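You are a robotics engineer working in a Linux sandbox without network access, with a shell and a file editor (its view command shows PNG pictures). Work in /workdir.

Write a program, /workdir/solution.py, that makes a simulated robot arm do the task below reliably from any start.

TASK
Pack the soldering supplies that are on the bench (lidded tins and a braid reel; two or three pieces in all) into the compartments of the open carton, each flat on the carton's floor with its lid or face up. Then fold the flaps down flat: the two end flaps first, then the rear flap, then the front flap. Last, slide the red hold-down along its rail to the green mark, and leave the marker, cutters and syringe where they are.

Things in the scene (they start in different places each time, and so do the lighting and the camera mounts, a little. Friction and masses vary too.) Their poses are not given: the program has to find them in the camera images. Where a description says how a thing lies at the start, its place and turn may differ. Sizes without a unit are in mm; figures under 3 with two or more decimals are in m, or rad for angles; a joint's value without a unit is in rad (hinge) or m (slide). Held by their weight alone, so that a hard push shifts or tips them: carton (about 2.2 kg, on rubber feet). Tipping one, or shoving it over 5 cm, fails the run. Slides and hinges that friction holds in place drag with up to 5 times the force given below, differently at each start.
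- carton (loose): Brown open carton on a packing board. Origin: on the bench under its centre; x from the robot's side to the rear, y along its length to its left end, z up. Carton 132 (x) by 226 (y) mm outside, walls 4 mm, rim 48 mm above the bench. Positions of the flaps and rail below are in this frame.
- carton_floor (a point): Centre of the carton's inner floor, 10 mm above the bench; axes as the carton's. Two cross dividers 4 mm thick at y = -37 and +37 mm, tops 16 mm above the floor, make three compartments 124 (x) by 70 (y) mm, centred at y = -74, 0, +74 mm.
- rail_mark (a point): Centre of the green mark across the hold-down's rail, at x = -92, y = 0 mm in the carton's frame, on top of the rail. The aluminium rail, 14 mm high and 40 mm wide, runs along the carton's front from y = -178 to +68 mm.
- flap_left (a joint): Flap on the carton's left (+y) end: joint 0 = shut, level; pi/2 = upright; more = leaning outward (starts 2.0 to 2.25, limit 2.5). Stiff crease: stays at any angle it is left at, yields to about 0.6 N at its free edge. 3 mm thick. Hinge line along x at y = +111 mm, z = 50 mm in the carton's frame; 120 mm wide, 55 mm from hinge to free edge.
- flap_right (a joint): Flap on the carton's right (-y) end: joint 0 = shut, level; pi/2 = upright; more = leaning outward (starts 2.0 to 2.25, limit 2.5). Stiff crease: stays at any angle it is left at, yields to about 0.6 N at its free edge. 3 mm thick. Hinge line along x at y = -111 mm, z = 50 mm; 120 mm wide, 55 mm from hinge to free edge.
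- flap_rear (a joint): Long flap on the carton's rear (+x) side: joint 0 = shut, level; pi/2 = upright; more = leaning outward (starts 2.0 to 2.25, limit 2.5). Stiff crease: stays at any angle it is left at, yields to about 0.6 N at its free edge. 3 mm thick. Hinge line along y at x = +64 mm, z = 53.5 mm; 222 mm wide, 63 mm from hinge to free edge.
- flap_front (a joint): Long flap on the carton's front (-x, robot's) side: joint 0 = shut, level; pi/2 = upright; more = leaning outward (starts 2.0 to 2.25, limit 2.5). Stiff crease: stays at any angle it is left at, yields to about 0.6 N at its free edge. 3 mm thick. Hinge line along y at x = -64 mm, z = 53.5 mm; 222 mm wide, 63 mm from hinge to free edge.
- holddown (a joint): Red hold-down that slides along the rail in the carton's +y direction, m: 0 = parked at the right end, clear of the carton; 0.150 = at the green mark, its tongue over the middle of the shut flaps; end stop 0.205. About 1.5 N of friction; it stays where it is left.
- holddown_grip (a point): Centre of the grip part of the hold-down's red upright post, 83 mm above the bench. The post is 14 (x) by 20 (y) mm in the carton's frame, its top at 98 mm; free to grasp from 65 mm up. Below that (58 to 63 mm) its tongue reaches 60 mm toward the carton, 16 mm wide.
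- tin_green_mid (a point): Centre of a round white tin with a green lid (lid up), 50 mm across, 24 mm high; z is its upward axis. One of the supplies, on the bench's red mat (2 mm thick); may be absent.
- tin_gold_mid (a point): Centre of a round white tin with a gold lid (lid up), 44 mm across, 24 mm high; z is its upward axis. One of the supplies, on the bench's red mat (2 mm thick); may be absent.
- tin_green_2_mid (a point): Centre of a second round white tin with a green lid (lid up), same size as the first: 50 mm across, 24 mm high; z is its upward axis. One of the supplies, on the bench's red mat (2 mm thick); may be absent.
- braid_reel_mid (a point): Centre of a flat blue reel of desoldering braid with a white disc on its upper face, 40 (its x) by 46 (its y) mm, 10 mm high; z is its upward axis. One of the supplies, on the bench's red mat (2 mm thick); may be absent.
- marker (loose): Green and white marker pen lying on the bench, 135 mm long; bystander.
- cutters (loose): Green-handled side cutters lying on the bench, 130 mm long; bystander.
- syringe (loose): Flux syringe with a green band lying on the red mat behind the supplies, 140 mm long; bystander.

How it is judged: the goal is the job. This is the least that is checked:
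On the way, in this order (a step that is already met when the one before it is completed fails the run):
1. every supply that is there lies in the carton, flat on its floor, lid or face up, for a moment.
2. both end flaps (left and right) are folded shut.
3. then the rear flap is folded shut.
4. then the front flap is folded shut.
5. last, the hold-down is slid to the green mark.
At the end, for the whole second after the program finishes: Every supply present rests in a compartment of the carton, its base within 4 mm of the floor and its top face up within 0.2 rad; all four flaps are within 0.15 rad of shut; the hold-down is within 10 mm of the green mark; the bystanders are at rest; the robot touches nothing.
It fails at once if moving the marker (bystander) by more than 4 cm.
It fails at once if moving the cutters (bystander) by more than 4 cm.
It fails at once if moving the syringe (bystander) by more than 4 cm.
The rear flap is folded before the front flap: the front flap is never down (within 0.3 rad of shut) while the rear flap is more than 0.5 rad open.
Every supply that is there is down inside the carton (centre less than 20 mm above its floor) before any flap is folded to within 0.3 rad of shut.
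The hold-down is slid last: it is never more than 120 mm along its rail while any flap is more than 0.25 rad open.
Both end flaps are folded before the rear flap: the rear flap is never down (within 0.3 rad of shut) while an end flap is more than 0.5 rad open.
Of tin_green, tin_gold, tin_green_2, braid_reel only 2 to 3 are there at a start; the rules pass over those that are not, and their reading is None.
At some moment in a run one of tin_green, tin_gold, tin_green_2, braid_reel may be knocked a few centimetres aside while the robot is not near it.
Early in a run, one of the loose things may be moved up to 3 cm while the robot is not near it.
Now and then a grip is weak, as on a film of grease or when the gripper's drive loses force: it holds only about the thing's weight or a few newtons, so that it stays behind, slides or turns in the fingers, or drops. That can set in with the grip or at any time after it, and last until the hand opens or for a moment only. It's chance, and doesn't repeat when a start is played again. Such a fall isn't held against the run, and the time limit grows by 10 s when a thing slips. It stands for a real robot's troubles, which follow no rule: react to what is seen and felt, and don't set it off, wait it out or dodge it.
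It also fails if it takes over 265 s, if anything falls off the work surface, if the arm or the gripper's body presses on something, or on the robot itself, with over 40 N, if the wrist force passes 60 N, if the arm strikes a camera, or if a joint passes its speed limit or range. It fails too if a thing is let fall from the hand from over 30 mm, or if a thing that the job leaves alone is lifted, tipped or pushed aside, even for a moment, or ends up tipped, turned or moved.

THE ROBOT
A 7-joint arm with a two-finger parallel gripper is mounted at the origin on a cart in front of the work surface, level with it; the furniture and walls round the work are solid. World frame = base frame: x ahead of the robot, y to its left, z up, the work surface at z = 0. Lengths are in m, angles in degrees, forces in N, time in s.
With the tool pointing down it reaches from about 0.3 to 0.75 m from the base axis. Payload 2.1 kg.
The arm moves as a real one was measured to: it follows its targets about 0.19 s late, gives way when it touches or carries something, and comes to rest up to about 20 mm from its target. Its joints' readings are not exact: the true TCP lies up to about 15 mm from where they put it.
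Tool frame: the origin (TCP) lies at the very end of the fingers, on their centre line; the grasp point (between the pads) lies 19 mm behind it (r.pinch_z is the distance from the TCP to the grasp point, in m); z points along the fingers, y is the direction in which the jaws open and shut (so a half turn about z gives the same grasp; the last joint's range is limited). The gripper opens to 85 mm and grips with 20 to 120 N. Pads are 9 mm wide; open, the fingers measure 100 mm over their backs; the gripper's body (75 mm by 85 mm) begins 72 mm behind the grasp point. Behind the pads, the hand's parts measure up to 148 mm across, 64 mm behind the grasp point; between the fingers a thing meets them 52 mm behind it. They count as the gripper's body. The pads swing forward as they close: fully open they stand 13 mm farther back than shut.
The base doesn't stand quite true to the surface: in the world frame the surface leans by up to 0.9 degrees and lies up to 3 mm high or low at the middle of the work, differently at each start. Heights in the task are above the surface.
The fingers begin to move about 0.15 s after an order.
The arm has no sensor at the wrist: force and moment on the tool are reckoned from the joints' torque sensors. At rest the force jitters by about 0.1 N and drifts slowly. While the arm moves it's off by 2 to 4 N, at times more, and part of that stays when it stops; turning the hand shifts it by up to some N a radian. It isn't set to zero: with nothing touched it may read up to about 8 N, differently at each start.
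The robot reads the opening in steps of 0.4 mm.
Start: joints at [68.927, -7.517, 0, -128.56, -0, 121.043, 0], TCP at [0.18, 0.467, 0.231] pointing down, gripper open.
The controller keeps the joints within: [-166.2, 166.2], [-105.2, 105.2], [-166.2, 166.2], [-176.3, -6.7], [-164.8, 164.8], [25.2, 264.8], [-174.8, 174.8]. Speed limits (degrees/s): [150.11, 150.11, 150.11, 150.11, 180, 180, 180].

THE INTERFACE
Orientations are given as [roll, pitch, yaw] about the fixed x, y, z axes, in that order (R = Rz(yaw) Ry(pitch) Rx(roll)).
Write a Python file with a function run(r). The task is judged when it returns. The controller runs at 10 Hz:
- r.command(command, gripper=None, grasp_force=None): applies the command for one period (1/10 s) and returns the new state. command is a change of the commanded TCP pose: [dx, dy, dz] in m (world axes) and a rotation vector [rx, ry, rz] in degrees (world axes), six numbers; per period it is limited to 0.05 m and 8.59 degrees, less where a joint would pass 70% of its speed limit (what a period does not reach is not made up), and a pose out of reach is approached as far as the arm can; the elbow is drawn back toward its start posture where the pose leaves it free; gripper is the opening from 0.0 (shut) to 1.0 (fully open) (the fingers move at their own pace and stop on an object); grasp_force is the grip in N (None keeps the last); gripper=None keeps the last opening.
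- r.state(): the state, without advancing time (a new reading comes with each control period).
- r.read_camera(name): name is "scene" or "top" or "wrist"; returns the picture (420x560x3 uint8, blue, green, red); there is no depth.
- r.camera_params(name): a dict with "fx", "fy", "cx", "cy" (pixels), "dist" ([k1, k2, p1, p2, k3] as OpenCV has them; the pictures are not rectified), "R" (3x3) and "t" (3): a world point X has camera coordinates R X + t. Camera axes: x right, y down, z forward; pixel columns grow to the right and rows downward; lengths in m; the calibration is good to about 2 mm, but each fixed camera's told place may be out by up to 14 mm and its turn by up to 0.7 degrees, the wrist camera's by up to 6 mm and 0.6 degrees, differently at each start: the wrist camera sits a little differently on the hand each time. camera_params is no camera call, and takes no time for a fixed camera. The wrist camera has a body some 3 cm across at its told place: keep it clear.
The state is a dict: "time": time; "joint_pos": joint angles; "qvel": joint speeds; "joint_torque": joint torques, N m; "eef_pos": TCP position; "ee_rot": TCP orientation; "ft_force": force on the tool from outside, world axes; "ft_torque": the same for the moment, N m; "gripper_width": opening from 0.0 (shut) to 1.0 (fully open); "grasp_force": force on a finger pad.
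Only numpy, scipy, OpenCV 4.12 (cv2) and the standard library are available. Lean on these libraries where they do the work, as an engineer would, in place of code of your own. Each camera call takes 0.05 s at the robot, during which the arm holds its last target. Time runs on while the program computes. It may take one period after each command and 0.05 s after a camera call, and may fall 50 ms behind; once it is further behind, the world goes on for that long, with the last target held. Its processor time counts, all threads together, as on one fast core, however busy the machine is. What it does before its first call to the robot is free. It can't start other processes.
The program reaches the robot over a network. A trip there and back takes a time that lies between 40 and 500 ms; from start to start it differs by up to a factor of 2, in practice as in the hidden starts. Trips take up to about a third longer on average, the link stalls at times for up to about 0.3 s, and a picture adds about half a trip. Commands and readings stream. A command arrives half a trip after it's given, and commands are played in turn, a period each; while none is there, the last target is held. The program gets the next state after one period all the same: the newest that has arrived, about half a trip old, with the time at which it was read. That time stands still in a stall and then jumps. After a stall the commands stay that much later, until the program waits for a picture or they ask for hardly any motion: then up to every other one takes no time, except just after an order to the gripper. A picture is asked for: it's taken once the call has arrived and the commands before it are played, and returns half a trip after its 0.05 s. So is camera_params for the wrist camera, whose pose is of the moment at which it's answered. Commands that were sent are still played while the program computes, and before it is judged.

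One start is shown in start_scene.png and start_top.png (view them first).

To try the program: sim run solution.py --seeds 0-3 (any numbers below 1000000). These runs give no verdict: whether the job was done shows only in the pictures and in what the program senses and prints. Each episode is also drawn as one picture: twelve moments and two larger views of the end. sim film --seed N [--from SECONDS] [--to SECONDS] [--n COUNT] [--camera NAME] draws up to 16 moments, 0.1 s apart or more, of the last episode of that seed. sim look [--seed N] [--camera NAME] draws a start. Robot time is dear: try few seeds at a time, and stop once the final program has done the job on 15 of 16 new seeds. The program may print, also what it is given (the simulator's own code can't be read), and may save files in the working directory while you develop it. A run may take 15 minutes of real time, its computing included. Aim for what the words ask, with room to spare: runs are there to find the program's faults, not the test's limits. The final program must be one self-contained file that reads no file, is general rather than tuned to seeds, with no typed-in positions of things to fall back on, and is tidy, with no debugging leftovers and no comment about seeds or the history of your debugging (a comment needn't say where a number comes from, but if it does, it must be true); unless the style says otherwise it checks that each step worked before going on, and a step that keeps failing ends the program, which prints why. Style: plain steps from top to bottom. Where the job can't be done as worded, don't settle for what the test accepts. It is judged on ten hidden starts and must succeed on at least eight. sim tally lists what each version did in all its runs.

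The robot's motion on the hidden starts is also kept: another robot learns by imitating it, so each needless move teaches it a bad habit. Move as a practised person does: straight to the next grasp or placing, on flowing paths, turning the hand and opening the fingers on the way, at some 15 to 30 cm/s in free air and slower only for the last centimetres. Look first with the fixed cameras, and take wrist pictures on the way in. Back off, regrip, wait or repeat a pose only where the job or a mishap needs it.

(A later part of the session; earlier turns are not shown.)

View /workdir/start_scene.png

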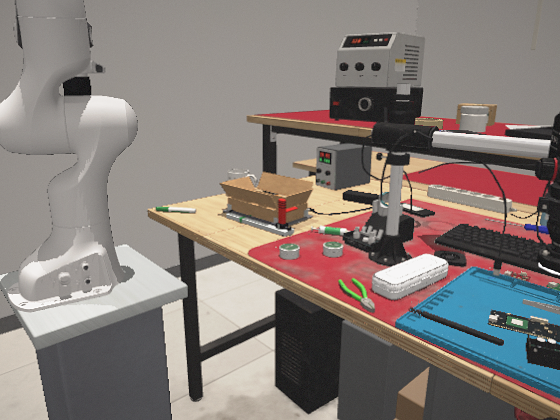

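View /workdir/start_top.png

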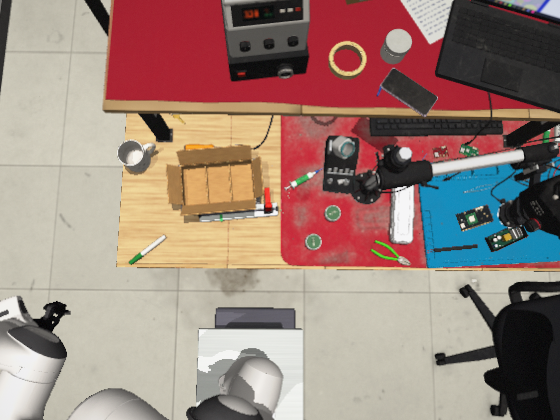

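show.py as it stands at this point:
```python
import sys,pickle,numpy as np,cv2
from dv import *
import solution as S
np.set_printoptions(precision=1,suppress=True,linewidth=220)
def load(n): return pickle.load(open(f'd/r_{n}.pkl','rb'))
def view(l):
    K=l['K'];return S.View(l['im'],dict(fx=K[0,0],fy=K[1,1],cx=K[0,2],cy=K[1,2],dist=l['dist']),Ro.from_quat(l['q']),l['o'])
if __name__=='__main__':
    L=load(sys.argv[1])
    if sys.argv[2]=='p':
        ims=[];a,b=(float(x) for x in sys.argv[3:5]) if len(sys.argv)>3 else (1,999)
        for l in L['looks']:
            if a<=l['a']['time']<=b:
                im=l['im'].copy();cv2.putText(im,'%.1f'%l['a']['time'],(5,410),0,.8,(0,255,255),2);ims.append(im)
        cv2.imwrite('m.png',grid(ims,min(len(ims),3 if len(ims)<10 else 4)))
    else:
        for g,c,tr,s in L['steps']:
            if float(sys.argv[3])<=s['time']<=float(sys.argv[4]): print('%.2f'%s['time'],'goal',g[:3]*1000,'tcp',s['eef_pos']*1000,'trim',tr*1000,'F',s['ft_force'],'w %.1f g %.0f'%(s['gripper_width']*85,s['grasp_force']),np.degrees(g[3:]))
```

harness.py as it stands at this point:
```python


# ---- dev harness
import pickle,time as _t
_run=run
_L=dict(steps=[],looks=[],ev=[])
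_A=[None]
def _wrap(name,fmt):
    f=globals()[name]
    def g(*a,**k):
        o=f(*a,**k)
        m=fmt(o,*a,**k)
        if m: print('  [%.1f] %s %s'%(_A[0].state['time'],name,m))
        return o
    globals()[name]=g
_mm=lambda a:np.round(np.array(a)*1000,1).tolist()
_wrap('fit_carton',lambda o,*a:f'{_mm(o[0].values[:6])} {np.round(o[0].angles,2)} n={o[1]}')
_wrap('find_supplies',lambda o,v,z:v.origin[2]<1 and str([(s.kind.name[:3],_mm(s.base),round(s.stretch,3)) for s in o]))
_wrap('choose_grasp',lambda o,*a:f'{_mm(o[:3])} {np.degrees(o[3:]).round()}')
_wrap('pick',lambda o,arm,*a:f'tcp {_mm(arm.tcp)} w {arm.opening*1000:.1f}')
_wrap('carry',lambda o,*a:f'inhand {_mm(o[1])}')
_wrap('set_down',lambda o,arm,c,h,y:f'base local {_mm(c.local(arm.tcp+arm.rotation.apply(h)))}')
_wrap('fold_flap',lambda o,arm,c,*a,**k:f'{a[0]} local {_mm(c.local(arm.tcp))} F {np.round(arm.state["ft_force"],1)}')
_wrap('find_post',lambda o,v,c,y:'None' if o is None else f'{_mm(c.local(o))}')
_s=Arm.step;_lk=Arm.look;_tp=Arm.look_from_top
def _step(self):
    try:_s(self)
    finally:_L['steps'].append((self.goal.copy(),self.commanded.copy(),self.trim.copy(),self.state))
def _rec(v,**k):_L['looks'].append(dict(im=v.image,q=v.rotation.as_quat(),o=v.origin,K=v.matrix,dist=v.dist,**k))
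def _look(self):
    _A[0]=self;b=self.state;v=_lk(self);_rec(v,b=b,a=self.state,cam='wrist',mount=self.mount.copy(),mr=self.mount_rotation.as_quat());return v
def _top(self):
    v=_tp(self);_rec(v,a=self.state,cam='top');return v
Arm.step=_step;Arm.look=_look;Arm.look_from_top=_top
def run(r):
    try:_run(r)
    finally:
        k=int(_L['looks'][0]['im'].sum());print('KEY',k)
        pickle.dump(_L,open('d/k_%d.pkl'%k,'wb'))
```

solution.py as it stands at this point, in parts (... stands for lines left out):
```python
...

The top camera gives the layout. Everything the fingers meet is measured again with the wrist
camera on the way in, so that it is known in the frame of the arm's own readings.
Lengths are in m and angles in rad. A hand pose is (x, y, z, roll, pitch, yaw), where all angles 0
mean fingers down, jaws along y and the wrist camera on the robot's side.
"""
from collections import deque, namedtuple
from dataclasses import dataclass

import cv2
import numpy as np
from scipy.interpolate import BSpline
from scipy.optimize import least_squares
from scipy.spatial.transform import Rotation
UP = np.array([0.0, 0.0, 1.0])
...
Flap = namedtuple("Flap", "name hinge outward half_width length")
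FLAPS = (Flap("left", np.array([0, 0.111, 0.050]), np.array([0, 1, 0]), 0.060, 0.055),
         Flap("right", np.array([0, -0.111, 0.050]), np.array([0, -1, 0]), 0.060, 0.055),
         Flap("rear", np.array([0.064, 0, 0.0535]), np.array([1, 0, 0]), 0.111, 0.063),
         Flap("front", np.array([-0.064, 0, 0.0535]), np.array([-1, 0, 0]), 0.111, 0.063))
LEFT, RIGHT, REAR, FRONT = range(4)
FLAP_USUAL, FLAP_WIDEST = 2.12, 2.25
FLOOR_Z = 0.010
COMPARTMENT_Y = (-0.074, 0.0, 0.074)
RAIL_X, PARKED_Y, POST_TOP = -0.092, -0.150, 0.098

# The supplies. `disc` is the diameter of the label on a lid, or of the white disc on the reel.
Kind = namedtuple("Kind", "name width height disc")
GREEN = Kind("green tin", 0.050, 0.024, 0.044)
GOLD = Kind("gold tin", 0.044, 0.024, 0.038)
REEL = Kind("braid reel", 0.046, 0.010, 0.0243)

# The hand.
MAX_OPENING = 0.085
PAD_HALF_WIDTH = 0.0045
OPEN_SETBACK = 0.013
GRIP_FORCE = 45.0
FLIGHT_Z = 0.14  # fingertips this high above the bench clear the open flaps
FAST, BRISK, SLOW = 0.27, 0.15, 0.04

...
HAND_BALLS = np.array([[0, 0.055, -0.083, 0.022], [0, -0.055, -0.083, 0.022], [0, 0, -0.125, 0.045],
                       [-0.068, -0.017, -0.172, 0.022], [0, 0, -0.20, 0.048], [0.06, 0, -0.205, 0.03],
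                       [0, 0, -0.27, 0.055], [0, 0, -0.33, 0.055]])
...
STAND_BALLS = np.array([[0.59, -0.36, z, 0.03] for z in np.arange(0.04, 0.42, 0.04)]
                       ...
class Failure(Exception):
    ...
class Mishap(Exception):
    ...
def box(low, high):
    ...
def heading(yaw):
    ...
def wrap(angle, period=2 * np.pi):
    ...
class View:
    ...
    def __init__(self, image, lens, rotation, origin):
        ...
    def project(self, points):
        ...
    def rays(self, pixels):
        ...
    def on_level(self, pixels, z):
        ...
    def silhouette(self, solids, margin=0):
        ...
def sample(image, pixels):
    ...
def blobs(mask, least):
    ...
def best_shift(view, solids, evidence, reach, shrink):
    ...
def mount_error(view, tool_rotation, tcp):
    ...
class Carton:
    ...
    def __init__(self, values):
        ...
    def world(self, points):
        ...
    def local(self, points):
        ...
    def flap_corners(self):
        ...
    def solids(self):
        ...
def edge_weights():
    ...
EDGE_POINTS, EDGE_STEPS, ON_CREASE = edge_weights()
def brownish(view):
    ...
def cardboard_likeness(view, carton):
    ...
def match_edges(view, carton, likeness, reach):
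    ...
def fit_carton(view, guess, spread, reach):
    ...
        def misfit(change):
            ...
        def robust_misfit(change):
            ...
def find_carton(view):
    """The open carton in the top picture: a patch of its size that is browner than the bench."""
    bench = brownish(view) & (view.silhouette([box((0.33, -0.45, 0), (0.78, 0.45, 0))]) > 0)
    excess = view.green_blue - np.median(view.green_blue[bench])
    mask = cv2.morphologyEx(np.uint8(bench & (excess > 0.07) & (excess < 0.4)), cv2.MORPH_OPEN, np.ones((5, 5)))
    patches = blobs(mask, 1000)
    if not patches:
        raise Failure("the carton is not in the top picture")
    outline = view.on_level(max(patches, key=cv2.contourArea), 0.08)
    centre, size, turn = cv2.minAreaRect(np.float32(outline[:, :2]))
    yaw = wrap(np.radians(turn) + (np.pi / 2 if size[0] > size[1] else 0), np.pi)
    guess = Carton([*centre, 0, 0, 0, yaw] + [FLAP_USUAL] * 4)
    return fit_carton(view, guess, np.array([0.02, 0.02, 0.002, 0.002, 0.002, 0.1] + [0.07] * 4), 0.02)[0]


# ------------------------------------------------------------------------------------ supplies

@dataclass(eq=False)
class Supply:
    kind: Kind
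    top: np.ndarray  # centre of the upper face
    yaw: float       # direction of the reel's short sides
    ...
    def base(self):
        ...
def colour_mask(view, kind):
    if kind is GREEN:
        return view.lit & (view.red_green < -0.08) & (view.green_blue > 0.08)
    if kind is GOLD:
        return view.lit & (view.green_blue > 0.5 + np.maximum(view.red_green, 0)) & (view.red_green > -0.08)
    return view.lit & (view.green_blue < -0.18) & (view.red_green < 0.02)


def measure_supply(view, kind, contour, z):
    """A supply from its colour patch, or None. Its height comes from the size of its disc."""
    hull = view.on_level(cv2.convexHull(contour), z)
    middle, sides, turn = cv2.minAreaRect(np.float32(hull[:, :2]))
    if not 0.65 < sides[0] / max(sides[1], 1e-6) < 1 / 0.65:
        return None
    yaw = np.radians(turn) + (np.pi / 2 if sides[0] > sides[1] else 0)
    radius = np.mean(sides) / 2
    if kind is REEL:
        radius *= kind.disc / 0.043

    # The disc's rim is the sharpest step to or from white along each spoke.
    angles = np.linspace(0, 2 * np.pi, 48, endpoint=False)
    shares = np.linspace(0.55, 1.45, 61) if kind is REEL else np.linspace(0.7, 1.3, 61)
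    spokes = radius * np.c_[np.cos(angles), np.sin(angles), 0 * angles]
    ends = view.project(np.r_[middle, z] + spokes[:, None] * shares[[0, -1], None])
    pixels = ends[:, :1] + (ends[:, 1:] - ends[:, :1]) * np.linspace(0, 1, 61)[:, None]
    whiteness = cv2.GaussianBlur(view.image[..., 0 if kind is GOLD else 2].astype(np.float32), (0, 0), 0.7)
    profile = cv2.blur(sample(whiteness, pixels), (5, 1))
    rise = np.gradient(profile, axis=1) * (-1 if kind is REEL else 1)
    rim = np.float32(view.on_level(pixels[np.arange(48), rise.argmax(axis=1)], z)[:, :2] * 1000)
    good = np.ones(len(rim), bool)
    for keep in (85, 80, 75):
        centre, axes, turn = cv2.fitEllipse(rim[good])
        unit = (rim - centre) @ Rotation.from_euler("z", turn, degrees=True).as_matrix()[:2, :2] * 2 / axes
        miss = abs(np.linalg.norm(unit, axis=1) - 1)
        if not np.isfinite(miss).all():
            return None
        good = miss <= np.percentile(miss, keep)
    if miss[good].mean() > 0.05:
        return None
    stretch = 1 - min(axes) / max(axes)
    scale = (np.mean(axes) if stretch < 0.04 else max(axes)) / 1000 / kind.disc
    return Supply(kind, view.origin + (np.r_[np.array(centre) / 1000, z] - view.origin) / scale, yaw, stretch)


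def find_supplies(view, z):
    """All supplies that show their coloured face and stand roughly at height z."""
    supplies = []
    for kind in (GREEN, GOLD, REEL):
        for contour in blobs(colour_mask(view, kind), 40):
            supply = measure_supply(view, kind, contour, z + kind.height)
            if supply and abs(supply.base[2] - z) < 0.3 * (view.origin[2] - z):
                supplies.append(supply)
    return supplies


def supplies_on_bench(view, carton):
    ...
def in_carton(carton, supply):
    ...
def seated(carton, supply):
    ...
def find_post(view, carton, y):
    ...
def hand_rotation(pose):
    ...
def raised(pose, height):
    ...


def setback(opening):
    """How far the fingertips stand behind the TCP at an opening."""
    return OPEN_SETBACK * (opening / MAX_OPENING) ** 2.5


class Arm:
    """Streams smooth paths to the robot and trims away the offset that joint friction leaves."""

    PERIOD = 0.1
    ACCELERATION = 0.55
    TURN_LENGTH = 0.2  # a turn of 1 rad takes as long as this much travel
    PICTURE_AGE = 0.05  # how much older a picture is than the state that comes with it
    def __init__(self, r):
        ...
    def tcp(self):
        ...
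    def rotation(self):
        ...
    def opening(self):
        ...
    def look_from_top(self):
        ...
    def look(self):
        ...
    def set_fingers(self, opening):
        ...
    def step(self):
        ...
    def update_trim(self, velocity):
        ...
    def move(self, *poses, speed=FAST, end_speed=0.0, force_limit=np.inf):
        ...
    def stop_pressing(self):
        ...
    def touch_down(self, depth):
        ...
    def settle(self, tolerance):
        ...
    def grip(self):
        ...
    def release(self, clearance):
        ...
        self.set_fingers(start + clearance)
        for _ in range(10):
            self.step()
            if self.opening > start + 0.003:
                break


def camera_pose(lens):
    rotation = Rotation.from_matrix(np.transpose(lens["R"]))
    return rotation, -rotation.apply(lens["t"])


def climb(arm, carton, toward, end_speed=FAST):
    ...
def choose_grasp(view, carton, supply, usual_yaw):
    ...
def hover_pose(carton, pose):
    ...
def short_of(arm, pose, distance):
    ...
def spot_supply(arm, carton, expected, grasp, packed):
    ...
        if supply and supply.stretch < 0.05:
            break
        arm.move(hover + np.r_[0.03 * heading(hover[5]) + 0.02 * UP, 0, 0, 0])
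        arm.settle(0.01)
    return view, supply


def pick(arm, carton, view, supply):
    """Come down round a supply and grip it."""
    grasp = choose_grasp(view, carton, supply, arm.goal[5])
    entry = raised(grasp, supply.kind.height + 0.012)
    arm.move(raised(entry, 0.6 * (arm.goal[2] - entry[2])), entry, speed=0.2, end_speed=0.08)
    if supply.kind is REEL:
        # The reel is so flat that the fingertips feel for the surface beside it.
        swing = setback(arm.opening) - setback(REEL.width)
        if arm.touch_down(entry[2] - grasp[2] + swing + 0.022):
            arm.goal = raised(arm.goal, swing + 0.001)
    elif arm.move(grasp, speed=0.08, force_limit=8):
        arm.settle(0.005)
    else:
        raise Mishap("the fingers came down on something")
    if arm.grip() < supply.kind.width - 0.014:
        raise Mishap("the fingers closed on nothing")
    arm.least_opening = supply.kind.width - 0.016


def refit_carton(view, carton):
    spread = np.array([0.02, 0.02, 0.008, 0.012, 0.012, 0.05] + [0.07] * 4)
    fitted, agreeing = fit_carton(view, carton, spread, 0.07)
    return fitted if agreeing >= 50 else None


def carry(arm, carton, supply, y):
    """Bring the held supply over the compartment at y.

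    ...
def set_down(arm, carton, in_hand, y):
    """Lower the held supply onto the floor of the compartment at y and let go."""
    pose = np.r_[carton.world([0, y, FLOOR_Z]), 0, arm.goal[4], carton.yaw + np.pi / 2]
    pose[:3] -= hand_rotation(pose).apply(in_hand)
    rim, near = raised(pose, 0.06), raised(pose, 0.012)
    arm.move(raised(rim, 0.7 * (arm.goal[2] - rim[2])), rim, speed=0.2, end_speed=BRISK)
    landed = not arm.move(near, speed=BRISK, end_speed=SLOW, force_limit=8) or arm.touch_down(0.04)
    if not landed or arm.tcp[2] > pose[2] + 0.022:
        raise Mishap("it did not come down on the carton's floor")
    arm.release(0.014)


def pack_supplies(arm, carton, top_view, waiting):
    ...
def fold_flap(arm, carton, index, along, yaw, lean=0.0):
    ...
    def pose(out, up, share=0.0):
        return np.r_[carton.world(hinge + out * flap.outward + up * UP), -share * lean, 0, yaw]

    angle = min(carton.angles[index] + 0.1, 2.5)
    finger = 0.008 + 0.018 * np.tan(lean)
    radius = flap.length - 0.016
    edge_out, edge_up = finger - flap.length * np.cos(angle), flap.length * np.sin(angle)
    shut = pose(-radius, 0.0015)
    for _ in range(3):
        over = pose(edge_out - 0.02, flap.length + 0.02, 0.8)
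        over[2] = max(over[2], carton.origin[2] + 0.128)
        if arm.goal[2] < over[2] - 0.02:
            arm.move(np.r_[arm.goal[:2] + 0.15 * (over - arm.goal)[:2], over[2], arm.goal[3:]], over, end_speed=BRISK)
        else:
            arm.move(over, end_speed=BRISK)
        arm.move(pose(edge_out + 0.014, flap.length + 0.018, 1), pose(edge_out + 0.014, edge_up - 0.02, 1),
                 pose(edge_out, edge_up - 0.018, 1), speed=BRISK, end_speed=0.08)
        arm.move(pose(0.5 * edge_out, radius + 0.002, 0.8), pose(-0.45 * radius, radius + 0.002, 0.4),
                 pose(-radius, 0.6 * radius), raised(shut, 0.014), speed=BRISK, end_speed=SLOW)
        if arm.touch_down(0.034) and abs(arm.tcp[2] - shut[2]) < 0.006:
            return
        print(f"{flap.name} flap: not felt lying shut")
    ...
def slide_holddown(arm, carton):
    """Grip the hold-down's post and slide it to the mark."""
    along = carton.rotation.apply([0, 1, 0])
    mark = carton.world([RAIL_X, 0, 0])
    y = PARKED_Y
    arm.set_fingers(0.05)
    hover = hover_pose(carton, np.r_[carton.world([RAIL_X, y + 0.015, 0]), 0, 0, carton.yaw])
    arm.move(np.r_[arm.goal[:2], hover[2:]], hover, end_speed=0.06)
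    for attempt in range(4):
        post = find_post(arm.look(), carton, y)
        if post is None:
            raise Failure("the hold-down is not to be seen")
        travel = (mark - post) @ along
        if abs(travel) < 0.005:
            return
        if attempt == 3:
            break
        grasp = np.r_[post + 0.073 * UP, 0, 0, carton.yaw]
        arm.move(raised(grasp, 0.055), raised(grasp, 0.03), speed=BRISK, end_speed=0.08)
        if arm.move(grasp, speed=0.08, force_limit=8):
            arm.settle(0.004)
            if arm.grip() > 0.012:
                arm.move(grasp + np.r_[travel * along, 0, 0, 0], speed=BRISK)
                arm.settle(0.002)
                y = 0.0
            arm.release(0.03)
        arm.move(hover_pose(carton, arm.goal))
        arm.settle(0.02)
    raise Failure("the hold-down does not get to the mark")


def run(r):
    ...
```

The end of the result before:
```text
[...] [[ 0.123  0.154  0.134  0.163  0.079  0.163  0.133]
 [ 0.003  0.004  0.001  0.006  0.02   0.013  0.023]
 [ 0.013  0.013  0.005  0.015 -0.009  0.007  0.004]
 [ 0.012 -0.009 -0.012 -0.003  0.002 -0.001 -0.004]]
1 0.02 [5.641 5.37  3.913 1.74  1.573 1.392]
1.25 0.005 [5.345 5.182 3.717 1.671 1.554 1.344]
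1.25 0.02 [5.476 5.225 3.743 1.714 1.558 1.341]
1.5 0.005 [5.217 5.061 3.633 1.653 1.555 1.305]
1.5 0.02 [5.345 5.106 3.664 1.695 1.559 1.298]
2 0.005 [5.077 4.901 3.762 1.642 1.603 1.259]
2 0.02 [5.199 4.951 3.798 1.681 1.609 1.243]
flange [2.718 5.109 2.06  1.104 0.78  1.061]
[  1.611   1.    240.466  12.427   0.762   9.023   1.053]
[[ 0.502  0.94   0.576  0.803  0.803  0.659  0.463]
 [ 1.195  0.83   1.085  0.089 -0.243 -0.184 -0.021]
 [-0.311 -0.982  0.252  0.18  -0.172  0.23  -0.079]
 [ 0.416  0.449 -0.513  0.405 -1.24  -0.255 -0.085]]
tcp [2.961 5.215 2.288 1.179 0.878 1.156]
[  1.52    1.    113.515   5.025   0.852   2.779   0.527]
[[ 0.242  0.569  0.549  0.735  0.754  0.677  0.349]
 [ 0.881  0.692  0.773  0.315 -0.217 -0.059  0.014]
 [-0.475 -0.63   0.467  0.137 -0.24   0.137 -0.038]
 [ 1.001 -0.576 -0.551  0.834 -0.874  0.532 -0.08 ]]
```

```bash
cd /workdir; cat >> ident.py <<'E'
    if nm=='flange':
        import cv2
        r=f.fun[:-8].reshape(-1,6);e=err(f.x[0])*W;im=np.full((900,len(r)*3,3),255,'u1')
        for j in range(6):
            cv2.line(im,(0,75+150*j),(3000,75+150*j),(200,200,200))
            for v,c,k in((e,(200,0,0),1.5),(r,(0,0,255),4)):cv2.polylines(im,[np.int32(np.c_[np.arange(len(r))*3,75+150*j-k*v[:,j]])],False,c)
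        cv2.imwrite('m.png',im)
E
python3 ident.py 0 >/dev/null
```

View /workdir/m.png

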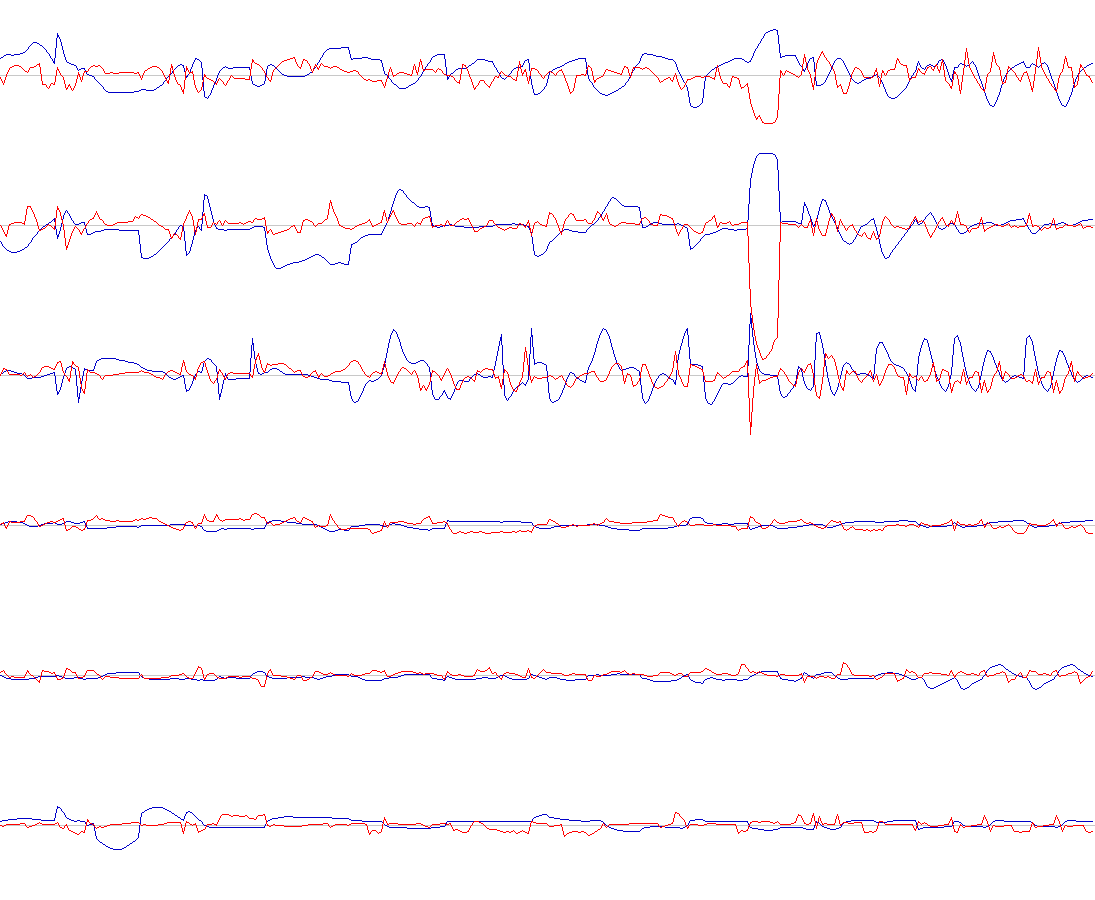

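```bash
cd /workdir; sed -i '/^# joint-space/,$d' ident.py; cat >> ident.py <<'E'
mad=lambda r:(np.median(abs(r),0)*1.48).round(1)
Kq=np.diag([40,30,50,25,35,25,10.])
T=Jf.transpose(0,2,1);sg=np.tanh(qd/.005)
mv=lambda M,v:(M@v[...,None])[...,0]
def fit(nm,fn,x0):
    f=least_squares(lambda x:((fn(x[1:])-err(x[0]))*W).ravel(),np.r_[1.4,x0],loss='cauchy',f_scale=3,x_scale='jac',bounds=(np.r_[0,[-np.inf]*len(x0)],np.r_[2.9,[np.inf]*len(x0)]));r=f.fun.reshape(-1,6);print(nm,mad(r),np.percentile(abs(r),90,axis=0).round(1),'\n  ',f.x.round(4))
one=np.ones(len(q))[:,None]
fit('scalar',lambda x:mv(J,x[0]*qd+x[1]*qdd+x[2:9]*one),np.r_[.1,.01,[0]*7])
fit('scalar+fric',lambda x:mv(J,x[0]*qd+x[1]*qdd+x[2:9]*one+x[9:16]*sg),np.r_[.1,.01,[0]*14])
fit('diag',lambda x:mv(J,x[0:7]*qd+x[7]*qdd+x[8:15]*one+x[15:22]*sg),np.r_[[.1]*7,.01,[0]*14])
def full(x):
    K=Kq+T@np.diag([x[0]]*3+[x[1]]*3)@Jf
    return mv(J,np.linalg.solve(K,(x[2:9]*sg+x[9:16]*qd)[...,None])[...,0]+x[16]*qd+x[17]*qdd+x[18:25]*one)
fit('full',full,np.r_[300,12,[.5]*7,[3]*7,.03,.01,[0]*7])
def full2(x):
    K=Kq+T@np.diag([x[0]]*3+[x[1]]*3)@Jf
    return mv(J,np.linalg.solve(K,(x[2:9]*sg)[...,None])[...,0]+x[9]*qd+x[10]*qdd+x[11:18]*one)
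fit('full2',full2,np.r_[300,12,[.5]*7,.1,.01,[0]*7])
E
python3 ident.py 0
```

```text
tool [ 0.    -0.     0.298] 210
tool [ 0.    -0.     0.298] 502
scalar [8.4 3.1 2.9 2.2 2.  2.3] [14.3 10.3  4.3  2.8  3.5  3.3] 
   [ 1.832  0.079  0.006 -0.    -0.004 -0.001  0.002 -0.     0.007 -0.011]
scalar+fric [5.2 2.7 3.2 1.9 1.2 1.1] [10.6  5.9  5.9  2.4  2.8  2.1] 
   [ 1.763  0.065  0.004 -0.001 -0.008  0.    -0.002 -0.002  0.002 -0.004 -0.001  0.008  0.     0.007  0.013  0.02   0.019]
diag [5.  2.2 3.  1.8 1.1 1.3] [8.3 4.5 5.4 2.3 3.1 2.2] 
   [ 1.786  0.042  0.081  0.035  0.074  0.011  0.085  0.054  0.004 -0.008 -0.008  0.006 -0.002 -0.003  0.001 -0.003  0.002  0.006  0.003  0.007  0.017  0.017  0.02 ]
full [1.8 1.6 1.4 1.  1.2 1. ] [3.3 2.9 2.6 1.9 1.9 2.3] 
   [  1.524 566.894  22.738   1.007   1.488   0.949   1.14    0.944   0.76    0.555   0.471   4.118  -3.925   4.48   -1.502   0.322   0.538   0.063   0.007  -0.006  -0.012   0.005  -0.007  -0.004
   0.002  -0.003]
full2 [2.4 1.8 1.7 0.9 1.3 1.1] [4.6 3.5 2.8 2.  2.  2.2] 
   [  1.431 806.586  37.242   0.549   2.587   0.216   1.971   0.912   0.983   0.962   0.081   0.008  -0.005  -0.013   0.004  -0.007  -0.004   0.002  -0.003]
```

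```bash
cd /workdir; cat >> ident.py <<'E'
print('q3',np.degrees(q[:,2]).min(),np.degrees(q[:,2]).max())
tw=mv(J,qd);pq=mv(np.linalg.pinv(J),tw);J6=J.copy();J6[:,:,2]=0;p6=mv(np.linalg.pinv(J6),tw)
for nm,v in(('pinv',pq),('q3 fixed',p6)):
    sg=np.tanh(v/.01);print(nm,(np.sign(v)==np.sign(qd)).mean(0))
    def f3(x):
        K=Kq+J.transpose(0,2,1)@np.diag([x[0]]*3+[x[1]]*3)@J
        return mv(J,np.linalg.solve(K,(x[2:9]*sg)[...,None])[...,0]+x[9]*qd+x[10]*qdd)+x[11:17]
    fit(nm+' tcp',f3,np.r_[300,12,[.5]*7,.1,.01,[0]*6])
    def f4(x):
        K=Kq+T@np.diag([750]*3+[25]*3)@Jf
        return mv(J,np.linalg.solve(K,(x[0:7]*sg)[...,None])[...,0]+x[7]*qd+x[8]*qdd)+x[9:15]
    fit(nm+' flange',f4,np.r_[[.5]*7,.1,.01,[0]*6])
E
python3 ident.py 0 | tail -18
```

```text
diag [5.  2.2 3.  1.8 1.1 1.3] [8.3 4.5 5.4 2.3 3.1 2.2] 
   [ 1.786  0.042  0.081  0.035  0.074  0.011  0.085  0.054  0.004 -0.008 -0.008  0.006 -0.002 -0.003  0.001 -0.003  0.002  0.006  0.003  0.007  0.017  0.017  0.02 ]
full [1.8 1.6 1.4 1.  1.2 1. ] [3.3 2.9 2.6 1.9 1.9 2.3] 
   [  1.524 566.894  22.738   1.007   1.488   0.949   1.14    0.944   0.76    0.555   0.471   4.118  -3.925   4.48   -1.502   0.322   0.538   0.063   0.007  -0.006  -0.012   0.005  -0.007  -0.004
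   0.002  -0.003]
full2 [2.4 1.8 1.7 0.9 1.3 1.1] [4.6 3.5 2.8 2.  2.  2.2] 
   [  1.431 806.586  37.242   0.549   2.587   0.216   1.971   0.912   0.983   0.962   0.081   0.008  -0.005  -0.013   0.004  -0.007  -0.004   0.002  -0.003]
q3 -39.484559819617665 9.581200654923775
pinv [0.89  0.984 0.899 0.984 0.792 0.953 0.915]
pinv tcp [3.  2.  2.3 1.7 1.5 1.1] [5.8 3.9 4.3 2.5 2.2 2.3] 
   [  1.544 233.596   7.342  -0.131   1.085   0.303   1.541   0.641   0.959   0.405   0.068   0.007   0.     -0.001   0.004  -0.001  -0.007   0.004]
pinv flange [2.4 2.  2.  1.5 1.2 0.9] [4.5 3.9 3.6 2.3 2.  2.2] 
   [ 1.529 -0.055  2.482  0.4    2.07   0.612  0.843  0.728  0.074  0.007 -0.    -0.001  0.004 -0.001 -0.007  0.005]
q3 fixed [0.748 0.975 0.529 0.992 0.753 0.978 0.89 ]
q3 fixed tcp [3.  2.3 2.  2.2 1.6 1. ] [6.5 5.  4.3 2.9 2.4 2.2] 
   [   1.546  225.361    4.851    0.065    1.02  -336.106    1.504    0.361    0.896    0.303    0.071    0.007    0.001   -0.001    0.004   -0.001   -0.008    0.004]
q3 fixed flange [2.5 2.1 1.9 1.8 1.4 1. ] [4.7 5.2 3.5 2.6 2.2 2.2] 
   [   1.533    0.407    2.468 1858.949    2.068    0.426    0.802    0.706    0.074    0.008   -0.      -0.001    0.004   -0.001   -0.008    0.005]
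```

```bash
cd /workdir; python3 - <<'E'
s=open('p1.py').read()
a=s.index('def measure_supply');b=s.index('def find_supplies')
s=s[:a]+'''def disc_rim(view, kind, outline):
    """Points on a disc's rim to a fraction of a pixel: the step to or from white near its outline."""
    hull = cv2.convexHull(outline)[:, 0].astype(float)
    hull = np.r_[hull, hull[:1]]
    arc = np.r_[0, np.cumsum(np.linalg.norm(np.diff(hull, axis=0), axis=1))]
    points = np.transpose([np.interp(np.linspace(0, arc[-1], 48, endpoint=False), arc, column) for column in hull.T])
    spokes = points - points.mean(axis=0)
    spokes /= np.linalg.norm(spokes, axis=1, keepdims=True) + 1e-9
    pixels = points[:, None] + spokes[:, None] * np.linspace(-2, 2.5, 31)[:, None]
    whiteness = cv2.GaussianBlur(view.image[..., 0 if kind is GOLD else 2].astype(np.float32), (0, 0), 0.7)
    rise = np.gradient(cv2.blur(sample(whiteness, pixels), (7, 1)), axis=1) * (-1 if kind is REEL else 1)
    return pixels[np.arange(len(pixels)), rise.argmax(axis=1)]


def measure_supply(view, kind, mask, outline, z):
    """A supply from its colour patch, or None. Its height comes from the size of its disc."""
    _, sides, turn = cv2.minAreaRect(np.float32(view.on_level(cv2.convexHull(outline), z)[:, :2]))
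    if min(sides) <= 0.55 * max(sides):
        return None
    if kind is REEL:
        hull = cv2.fillConvexPoly(np.zeros(mask.shape, np.uint8), cv2.convexHull(outline), 1)
        discs = blobs(cv2.erode(hull, None) & ~mask & (view.red_green < 0.15), 10)
        if not discs:
            return None
        outline = max(discs, key=cv2.contourArea)

    rim = np.float32(view.on_level(disc_rim(view, kind, outline), z)[:, :2] * 1000)
    good = np.ones(len(rim), bool)
    for keep in (85, 80, 75):
        centre, axes, angle = cv2.fitEllipse(rim[good])
        if not min(axes) > 1:
            return None
        unit = (rim - centre) @ Rotation.from_euler("z", angle, degrees=True).as_matrix()[:2, :2] * 2 / axes
        miss = abs(np.linalg.norm(unit, axis=1) - 1)
        good = miss <= np.percentile(miss, keep)
    if miss[good].mean() > 0.05:
        return None
    stretch = 1 - min(axes) / max(axes)
    scale = (np.mean(axes) if stretch < 0.04 else max(axes)) / 1000 / kind.disc
    top = view.origin + (np.r_[np.array(centre) / 1000, z] - view.origin) / scale
    return Supply(kind, top, np.radians(turn), stretch)


'''+s[b:]
s=s.replace('''        for contour in blobs(colour_mask(view, kind), 40):
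            supply = measure_supply(view, kind, contour, z + kind.height)
''','''        mask = colour_mask(view, kind)
        for outline in blobs(mask, 40):
            supply = measure_supply(view, kind, mask, outline, z + kind.height)
''').replace("# direction of the reel's short sides","# direction of one of the reel's sides")
open('p1.py','w').write(s)

s=open('p2.py').read()
a=s.index('class Arm:');b=s.index('def camera_pose')
s=s[:a]+'''def jacobian(joints, reach):
    """The arm's Jacobian at a point `reach` along the tool axis from the last joint."""
    rotation, origin, axes, origins = np.eye(3), np.zeros(3), [], []
    for (length, offset, twist), angle in zip(LINKS, joints):
        origin = origin + length * rotation[:, 0]
        rotation = rotation @ Rotation.from_euler("XZ", [twist * np.pi / 2, angle]).as_matrix()
        origin = origin + offset * rotation[:, 2]
        axes.append(rotation[:, 2])
        origins.append(origin)
    return np.c_[np.cross(axes, origin + reach * axes[-1] - origins), axes].T


class Arm:
    """Streams smooth paths to the robot and makes up for the offset that joint friction leaves."""

    PERIOD = 0.1
    ACCELERATION = 0.55
    TURN_LENGTH = 0.2  # a turn of 1 rad takes as long as this much travel

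    def __init__(self, r):
        self.r, self.state = r, r.state()
        self.goal = np.r_[self.tcp, 0, 0, np.radians(self.state["ee_rot"][2])]
        self.last_goal, self.speed = self.goal, 0.0
        self.sent = deque([self.goal] * 7, maxlen=7)
        self.commanded = self.tcp, hand_rotation(self.goal)
        self.sliding = np.zeros(7)  # per joint, the way it last moved: -1 to 1
        self.trim, self.trim_axes = np.zeros(3), np.eye(3)
        self.velocity = np.zeros(3)
        self.forces = deque([self.state["ft_force"][2]] * 4, maxlen=4)
        self.free_force = self.forces[0]
        self.finger_order = None
        self.least_opening = 0.0  # while something is held: the opening below which it is lost

        self.lens = r.camera_params("wrist")
        rotation, origin = camera_pose(self.lens)
        self.mount_rotation = self.rotation.inv() * rotation
        self.mount = self.rotation.inv().apply(origin - self.tcp)
        self.mount += mount_error(self.look(), self.rotation, self.tcp)

    @property
    def tcp(self):
        return np.array(self.state["eef_pos"])

    @property
    def rotation(self):
        return Rotation.from_euler("xyz", self.state["ee_rot"], degrees=True)

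    @property
    def opening(self):
        return self.state["gripper_width"] * MAX_OPENING

    @property
    def pressing(self):
        """The upward force on the hand, over that felt at the last tare."""
        return self.state["ft_force"][2] - self.free_force

    def tare(self):
        self.free_force = np.median(self.forces)

    def look_from_top(self):
        lens = self.r.camera_params("top")
        return View(self.r.read_camera("top"), lens, *camera_pose(lens))

    def look(self):
        """A wrist picture, placed where the moving hand was when it was taken."""
        for _ in range(4):
            time, tcp, rotation = self.state["time"], self.tcp, self.rotation
            image = self.r.read_camera("wrist")
            self.state = self.r.state()
            span = self.state["time"] - time
            if 0.05 < span < 0.22 or (span > 0.05 and np.linalg.norm(self.tcp - tcp) < 0.004):
                break
        # Between the two states lie a trip, the picture's 0.05 s and half a trip.
        share = 2 / 3 * max(span - 0.05, 0) / max(span, 0.05)
        rotation = rotation * (rotation.inv() * self.rotation) ** share
        tcp = tcp + share * (self.tcp - tcp)
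        self.picture_pose = rotation, tcp
        return View(image, self.lens, rotation * self.mount_rotation, tcp + rotation.apply(self.mount))

    def set_fingers(self, opening):
        """Start the fingers toward an opening; they go on while the arm moves."""
        self.finger_order, self.least_opening = float(np.clip(opening / MAX_OPENING, 0, 1)), 0.0

    @contextmanager
    def in_contact(self, free_axis=np.zeros(3)):
        """While the hand touches something, tracking errors are trimmed along `free_axis` only."""
        before, self.trim_axes = self.trim_axes, np.outer(free_axis, free_axis)
        try:
            yield
        finally:
            self.trim_axes = before

    def friction_offset(self, pose):
        """How far (shift, turn) the command must lead the pose to overcome the joints' friction."""
        joints = np.radians(self.state["joint_pos"])
        at_tcp, at_flange = jacobian(joints, TCP_REACH), jacobian(joints, FLANGE_REACH)
        turn = (hand_rotation(pose) * hand_rotation(self.sent[-1]).inv()).as_rotvec()
        joint_steps = np.linalg.pinv(at_tcp) @ np.r_[pose[:3] - self.sent[-1][:3], turn]
        self.sliding = np.clip(self.sliding + joint_steps / 0.003, -1, 1)
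        stiffness = JOINT_STIFFNESS + at_flange.T @ FLANGE_STIFFNESS @ at_flange
        return at_tcp @ np.linalg.solve(stiffness, JOINT_FRICTION * self.sliding)

    def step(self):
        """Send one period's command toward the goal."""
        pose, self.last_goal = (self.goal + self.last_goal) / 2, self.goal
        offset = self.friction_offset(pose)
        self.sent.append(pose)
        position = pose[:3] + offset[:3] + self.trim
        rotation = Rotation.from_rotvec(offset[3:]) * hand_rotation(pose)
        change = np.r_[position - self.commanded[0], (rotation * self.commanded[1].inv()).as_rotvec(degrees=True)]
        time, tcp = self.state["time"], self.tcp
        self.state = self.r.command(change, self.finger_order, GRIP_FORCE)
        self.commanded, self.finger_order = (position, rotation), None
        if self.state["time"] > time:
            self.velocity = (self.tcp - tcp) / (self.state["time"] - time)
            self.forces.append(self.state["ft_force"][2])
            self.update_trim()
        if self.opening < self.least_opening - 0.001:
            self.least_opening = 0.0
            raise Mishap("it slipped out of the fingers")

    def update_trim(self):
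        """Integrate the hand's distance from the path lately sent; lag along the path is no error."""
        path, speed = np.array(self.sent)[:, :3], np.linalg.norm(self.velocity)
        if np.ptp(path[-4:], axis=0).max() < 0.0005 and speed < 0.02:
            error, gain = path[-1] - self.tcp, 0.3
        else:
            legs = np.diff(path, axis=0)
            shares = np.clip(np.sum((self.tcp - path[:-1]) * legs, axis=1) / (np.sum(legs ** 2, axis=1) + 1e-12), 0, 1)
            error = min(path[:-1] + shares[:, None] * legs - self.tcp, key=np.linalg.norm)
            gain = 0.2 / (1 + (speed / 0.2) ** 2)
        self.trim = np.clip(self.trim + gain * self.trim_axes @ error, -0.02, 0.02)

    def move(self, *poses, speed=FAST, end_speed=0.0, force_limit=np.inf):
        """Follow the spline whose control poses these are. Stops and returns False on pressing something."""
        control = np.array([self.goal, *poses])
        degree = min(len(poses), 2)
        knots = np.r_[[0] * degree, np.linspace(0, 1, len(control) - degree + 1), [1] * degree]
        path = BSpline(knots, control, degree)(np.linspace(0, 1, 100))
        legs = np.diff(path, axis=0)
        lengths = np.r_[0, np.cumsum(np.maximum(np.linalg.norm(legs[:, :3], axis=1),
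                                                self.TURN_LENGTH * np.linalg.norm(legs[:, 3:], axis=1)))]
        done = 0.0
        while done < lengths[-1] - 1e-4:
            gain = self.ACCELERATION * self.PERIOD
            braking = np.sqrt(end_speed ** 2 + gain ** 2 + 2 * self.ACCELERATION * (lengths[-1] - done)) - gain
            self.speed = min(speed, max(braking, end_speed, 0.02), self.speed + gain)
            done += self.speed * self.PERIOD
            if lengths[-1] - done < 0.3 * self.speed * self.PERIOD:
                done = lengths[-1]
            self.goal = np.array([np.interp(done, lengths, column) for column in path.T])
            self.step()
            if self.pressing > force_limit:
                self.stop_pressing()
                return False
        self.speed = min(self.speed, end_speed)
        return True

    def stop_pressing(self):
        """Take the goal back to the height that the hand has got to."""
        self.goal = self.last_goal = np.r_[self.goal[:2], self.tcp[2], self.goal[3:]]
        self.sent.extend([self.goal] * self.sent.maxlen)
        self.speed = 0.0

    def touch_down(self, z, depth):
        """Sink slowly until the hand meets something expected at height z, or is `depth` below that.

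        Returns whether it met something.
        """
        while self.tcp[2] > z - depth and self.goal[2] > z - depth - 0.025:
            # The goal is never sent far ahead of the hand, so a late reading cannot cause a hard press.
            if self.goal[2] > min(self.tcp[2], z) - 0.018:
                self.goal = raised(self.goal, -SLOW * self.PERIOD)
            self.step()
            stalled = self.velocity[2] > -SLOW / 2 and self.tcp[2] < z + 0.006
            if self.pressing > (3 if stalled else 9):
                self.stop_pressing()
                return True
            if self.velocity[2] > -0.002 and self.goal[2] < self.tcp[2] - 0.017:
                self.stop_pressing()
                return True
        self.stop_pressing()
        return False

    def settle(self, tolerance):
        """Let the lagging hand arrive at the goal."""
        self.speed = 0.0
        for _ in range(15):
            if np.linalg.norm(self.goal[:3] - self.tcp) < tolerance:
                break
            self.step()

    def grip(self):
        """Close the fingers and return the opening at which they stop."""
        self.set_fingers(0.0)
        with self.in_contact():
            for _ in range(20):
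                self.step()
                if self.state["grasp_force"] > 15 or self.opening < 0.003:
                    break
        return self.opening

    def release(self, clearance):
        start = self.opening
        self.set_fingers(start + clearance)
        with self.in_contact():
            for _ in range(10):
                self.step()
                if self.opening > start + 0.003:
                    break


'''+s[b:]
a=s.index('def pick(');b=s.index('def refit_carton')
s=s[:a]+'''def pick(arm, carton, view, supply):
    """Come down round a supply and grip it."""
    grasp = choose_grasp(view, carton, supply, arm.goal[5])
    entry = raised(grasp, supply.kind.height + 0.008)
    arm.move(raised(entry, 0.6 * (arm.goal[2] - entry[2])), entry, speed=0.2, end_speed=0.08)
    arm.tare()
    if supply.kind is REEL:
        # The reel is so flat that the fingertips feel for the surface beside it.
        surface = supply.base[2] - setback(arm.opening)
        arm.move(np.r_[grasp[:2], surface + 0.012, grasp[3:]], speed=0.08, end_speed=SLOW)
        if not arm.touch_down(surface, 0.01) or arm.tcp[2] > surface + 0.007:
            raise Mishap("the fingers did not reach the surface beside it")
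        arm.goal = raised(arm.goal, setback(arm.opening) - setback(REEL.width) + 0.001)
    elif arm.move(grasp, speed=0.08, force_limit=8):
        arm.settle(0.008)
    if arm.pressing > 6 and supply.kind is not REEL:
        raise Mishap("the fingers came down on something")
    if arm.grip() < supply.kind.width - 0.014:
        raise Mishap("the fingers closed on nothing")
    arm.least_opening = supply.kind.width - 0.016


'''+s[b:]
s=s.replace('''    landed = not arm.move(near, speed=BRISK, end_speed=SLOW, force_limit=8) or arm.touch_down(0.04)
''','''    arm.tare()
    landed = not arm.move(near, speed=BRISK, end_speed=SLOW, force_limit=9) or arm.touch_down(pose[2], 0.015)
''')
s=s.replace('''        arm.move(pose(edge_out + 0.014, flap.length + 0.018, 1), pose(edge_out + 0.014, edge_up - 0.02, 1),
                 pose(edge_out, edge_up - 0.018, 1), speed=BRISK, end_speed=0.08)
        arm.move(pose(0.5 * edge_out, radius + 0.002, 0.8), pose(-0.45 * radius, radius + 0.002, 0.4),
                 pose(-radius, 0.6 * radius), raised(shut, 0.014), speed=BRISK, end_speed=SLOW)
        if arm.touch_down(0.034) and abs(arm.tcp[2] - shut[2]) < 0.006:
            return
''','''        arm.tare()
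        arm.move(pose(edge_out + 0.014, flap.length + 0.018, 1), pose(edge_out + 0.014, edge_up - 0.021, 1),
                 pose(edge_out, edge_up - 0.019, 1), speed=BRISK, end_speed=0.08)
        with arm.in_contact():
            arm.move(pose(0.5 * edge_out, radius + 0.002, 0.8), pose(-0.45 * radius, radius + 0.002, 0.4),
                     pose(-radius, 0.6 * radius), raised(shut, 0.006), speed=BRISK, end_speed=SLOW)
            if arm.touch_down(shut[2] - 0.003, 0.008) and arm.tcp[2] < shut[2] + 0.005:
                return
''')
s=s.replace('''        if arm.move(grasp, speed=0.08, force_limit=8):
            arm.settle(0.004)
            if arm.grip() > 0.012:
                arm.move(grasp + np.r_[travel * along, 0, 0, 0], speed=BRISK)
                arm.settle(0.002)
''','''        arm.tare()
        if arm.move(grasp, speed=0.08, force_limit=8):
            arm.settle(0.008)
            if arm.grip() > 0.012:
                with arm.in_contact(along):
                    arm.move(grasp + np.r_[travel * along, 0, 0, 0], speed=BRISK)
                    arm.settle(0.003)
''')
open('p2.py','w').write(s)
s=open('p1.py').read()
s=s.replace("from dataclasses","from contextlib import contextmanager\nfrom dataclasses")
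s=s.replace('''# The hand.
''','''# The arm: its links (length, offset, quarter turns of twist), and its give and friction as fitted
# to its recorded motion.
LINKS = ((0, 0.333, 0), (0, 0, -1), (0, 0.316, 1), (0.0825, 0, 1), (-0.0825, 0.384, -1), (0, 0, 1), (0.088, 0, 1))
FLANGE_REACH, TCP_REACH = 0.107, 0.298
JOINT_STIFFNESS = np.diag([40, 30, 50, 25, 35, 25, 10])
FLANGE_STIFFNESS = np.diag([750, 750, 750, 25, 25, 25])
JOINT_FRICTION = np.array([0.3, 2.4, 0.3, 2.0, 0.6, 0.85, 0.7])

# The hand.
''')
open('p1.py','w').write(s)
s=open('harness.py').read()
s=s.replace("self.commanded.copy(),self.trim.copy(),self.state)","np.r_[self.commanded[0],self.commanded[1].as_quat(),self.sent[-1]],self.trim.copy(),self.state)")
open('harness.py','w').write(s)
E
cat p1.py p2.py > solution.py; cat > t.py <<'E'
from show import *
import glob
np.set_printoptions(precision=1,suppress=True)
for l in load(0)['looks'][2:]:
    v=view(l);sp=l['a']['time']-l['b']['time'];d=l['a']['eef_pos']-l['b']['eef_pos']
    v.origin=v.origin+d*(2/3*(sp-.05)/sp-(1-.05/sp))
    print('%.1f'%l['a']['time'],round(sp,3),d*1000,[(s.kind.name[:3],s.base*1000,round(s.stretch,3)) for s in S.find_supplies(v,.01)+S.find_supplies(v,.13)][:4])
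    if l['a']['eef_pos'][1]>0:
        c,n=S.fit_carton(v,S.Carton([.565,.14,.007,0,-.015,-.04,2.06,2.14,2.08,2.09]),np.array([0.02, 0.02, 0.008, 0.012, 0.012, 0.05] + [0.07] * 4),.05);print('       ',c.values[:6]*1000,n)
for f in sorted(glob.glob('d/p_*')):
    o=pickle.load(open(f,'rb'));v=mk(S,*o['top']);print([s.kind.name[:3] for s in S.supplies_on_bench(v,S.find_carton(v))],end=' ')
E
python3 t.py
```

```text
3.7 0.117 [  9.2 -23.1  -3.3] [('gre', array([416.5, -95.1,  -4.6]), 0.041), ('gre', array([ 471.2, -291.5,    2.3]), 0.009), ('bra', array([ 524.7, -208.3,    3.7]), 0.022)]
7.7 0.117 [ 5.8 25.3  1.5] [('gre', array([418.2, -99.9,   2.7]), 0.013), ('gre', array([539.5,  32.5, 140.2]), 0.013)]
        [564.7 140.1   6.8   3.  -12.2 -40.4] 67
9.5 0.117 [ 0.2  2.3 29.3] [('gre', array([564.8,  73.2,  26.4]), 0.02)]
        [563.9 141.7   7.5   3.8 -16.1 -41.7] 75
12.5 0.117 [ 0.5 -0.2 29.1] [('gre', array([573.2,  68.5,  76.4]), 0.086)]
        [563.7 140.7   7.7   3.  -16.8 -39.4] 68
14.9 0.117 [-1.8 -9.2 28.3] [('gre', array([563.1,  75.9,  14.7]), 0.01)]
        [563.8 139.4   6.5   2.3 -15.4 -40. ] 93
16.0 0.117 [ -4.1 -24.6   0.6] [('gre', array([ 417.2, -100.1,    4. ]), 0.029), ('bra', array([ 525.7, -210. ,    6.5]), 0.006)]
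20.5 0.117 [ 3.4 24.7  0. ] [('gre', array([564.8,  76.2,  15.9]), 0.01), ('gre', array([ 417.9, -100.9,    1.6]), 0.009), ('bra', array([539.8, 103. , 155.4]), 0.016)]
        [565.8 140.    6.5  -3.5 -13.4 -45.6] 112
23.3 0.117 [-1.9 -4.9 30.5] [('gre', array([563.7,  76.1,  16.6]), 0.002), ('bra', array([569.4, 143.7,  17.1]), 0.004)]
        [564.6 140.4   6.9   3.2 -18.5 -39.9] 93
24.5 0.117 [-15.6 -19.8   1.6] [('gre', array([558. ,  82.4,   9.1]), 0.375), ('gre', array([418.5, -98.3,   4.4]), 0.007)]
28.9 0.35 [30.9 60.  -3.3] [('gre', array([557.7,  60.4,  15.5]), 0.007), ('bra', array([562.9, 127.9,  18.2]), 0.018), ('gre', array([539.6, 180.2, 152.3]), 0.031)]
        [558.2 125.1   7.5  -1.4 -17.6 -42.3] 129
31.9 0.35 [-6.7 16.2 80.2] [('gre', array([577.8, 220.4,  -3.6]), 0.006), ('gre', array([566. ,  75.2,  -2.1]), 0.124), ('bra', array([571.9, 140.4,  -2.1]), 0.01)]
        [567.  137.2 -12.3  -0.3 -19.3 -39.7] 98
['gre', 'bra', 'gre'] ['gol', 'gre'] ['gol', 'gre', 'bra'] ['gre', 'gre'] ['bra', 'gol'] ['gre', 'gol', 'gre'] ['gol', 'gre'] ['gre', 'bra'] ['gol', 'gre', 'bra'] ['gre', 'gre', 'bra'] ['bra', 'gre'] ['gre', 'gre'] ['bra', 'gol', 'gre'] ['bra', 'gre', 'gre'] ['gol', 'gre', 'bra'] ['gre', 'bra', 'gre']
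```

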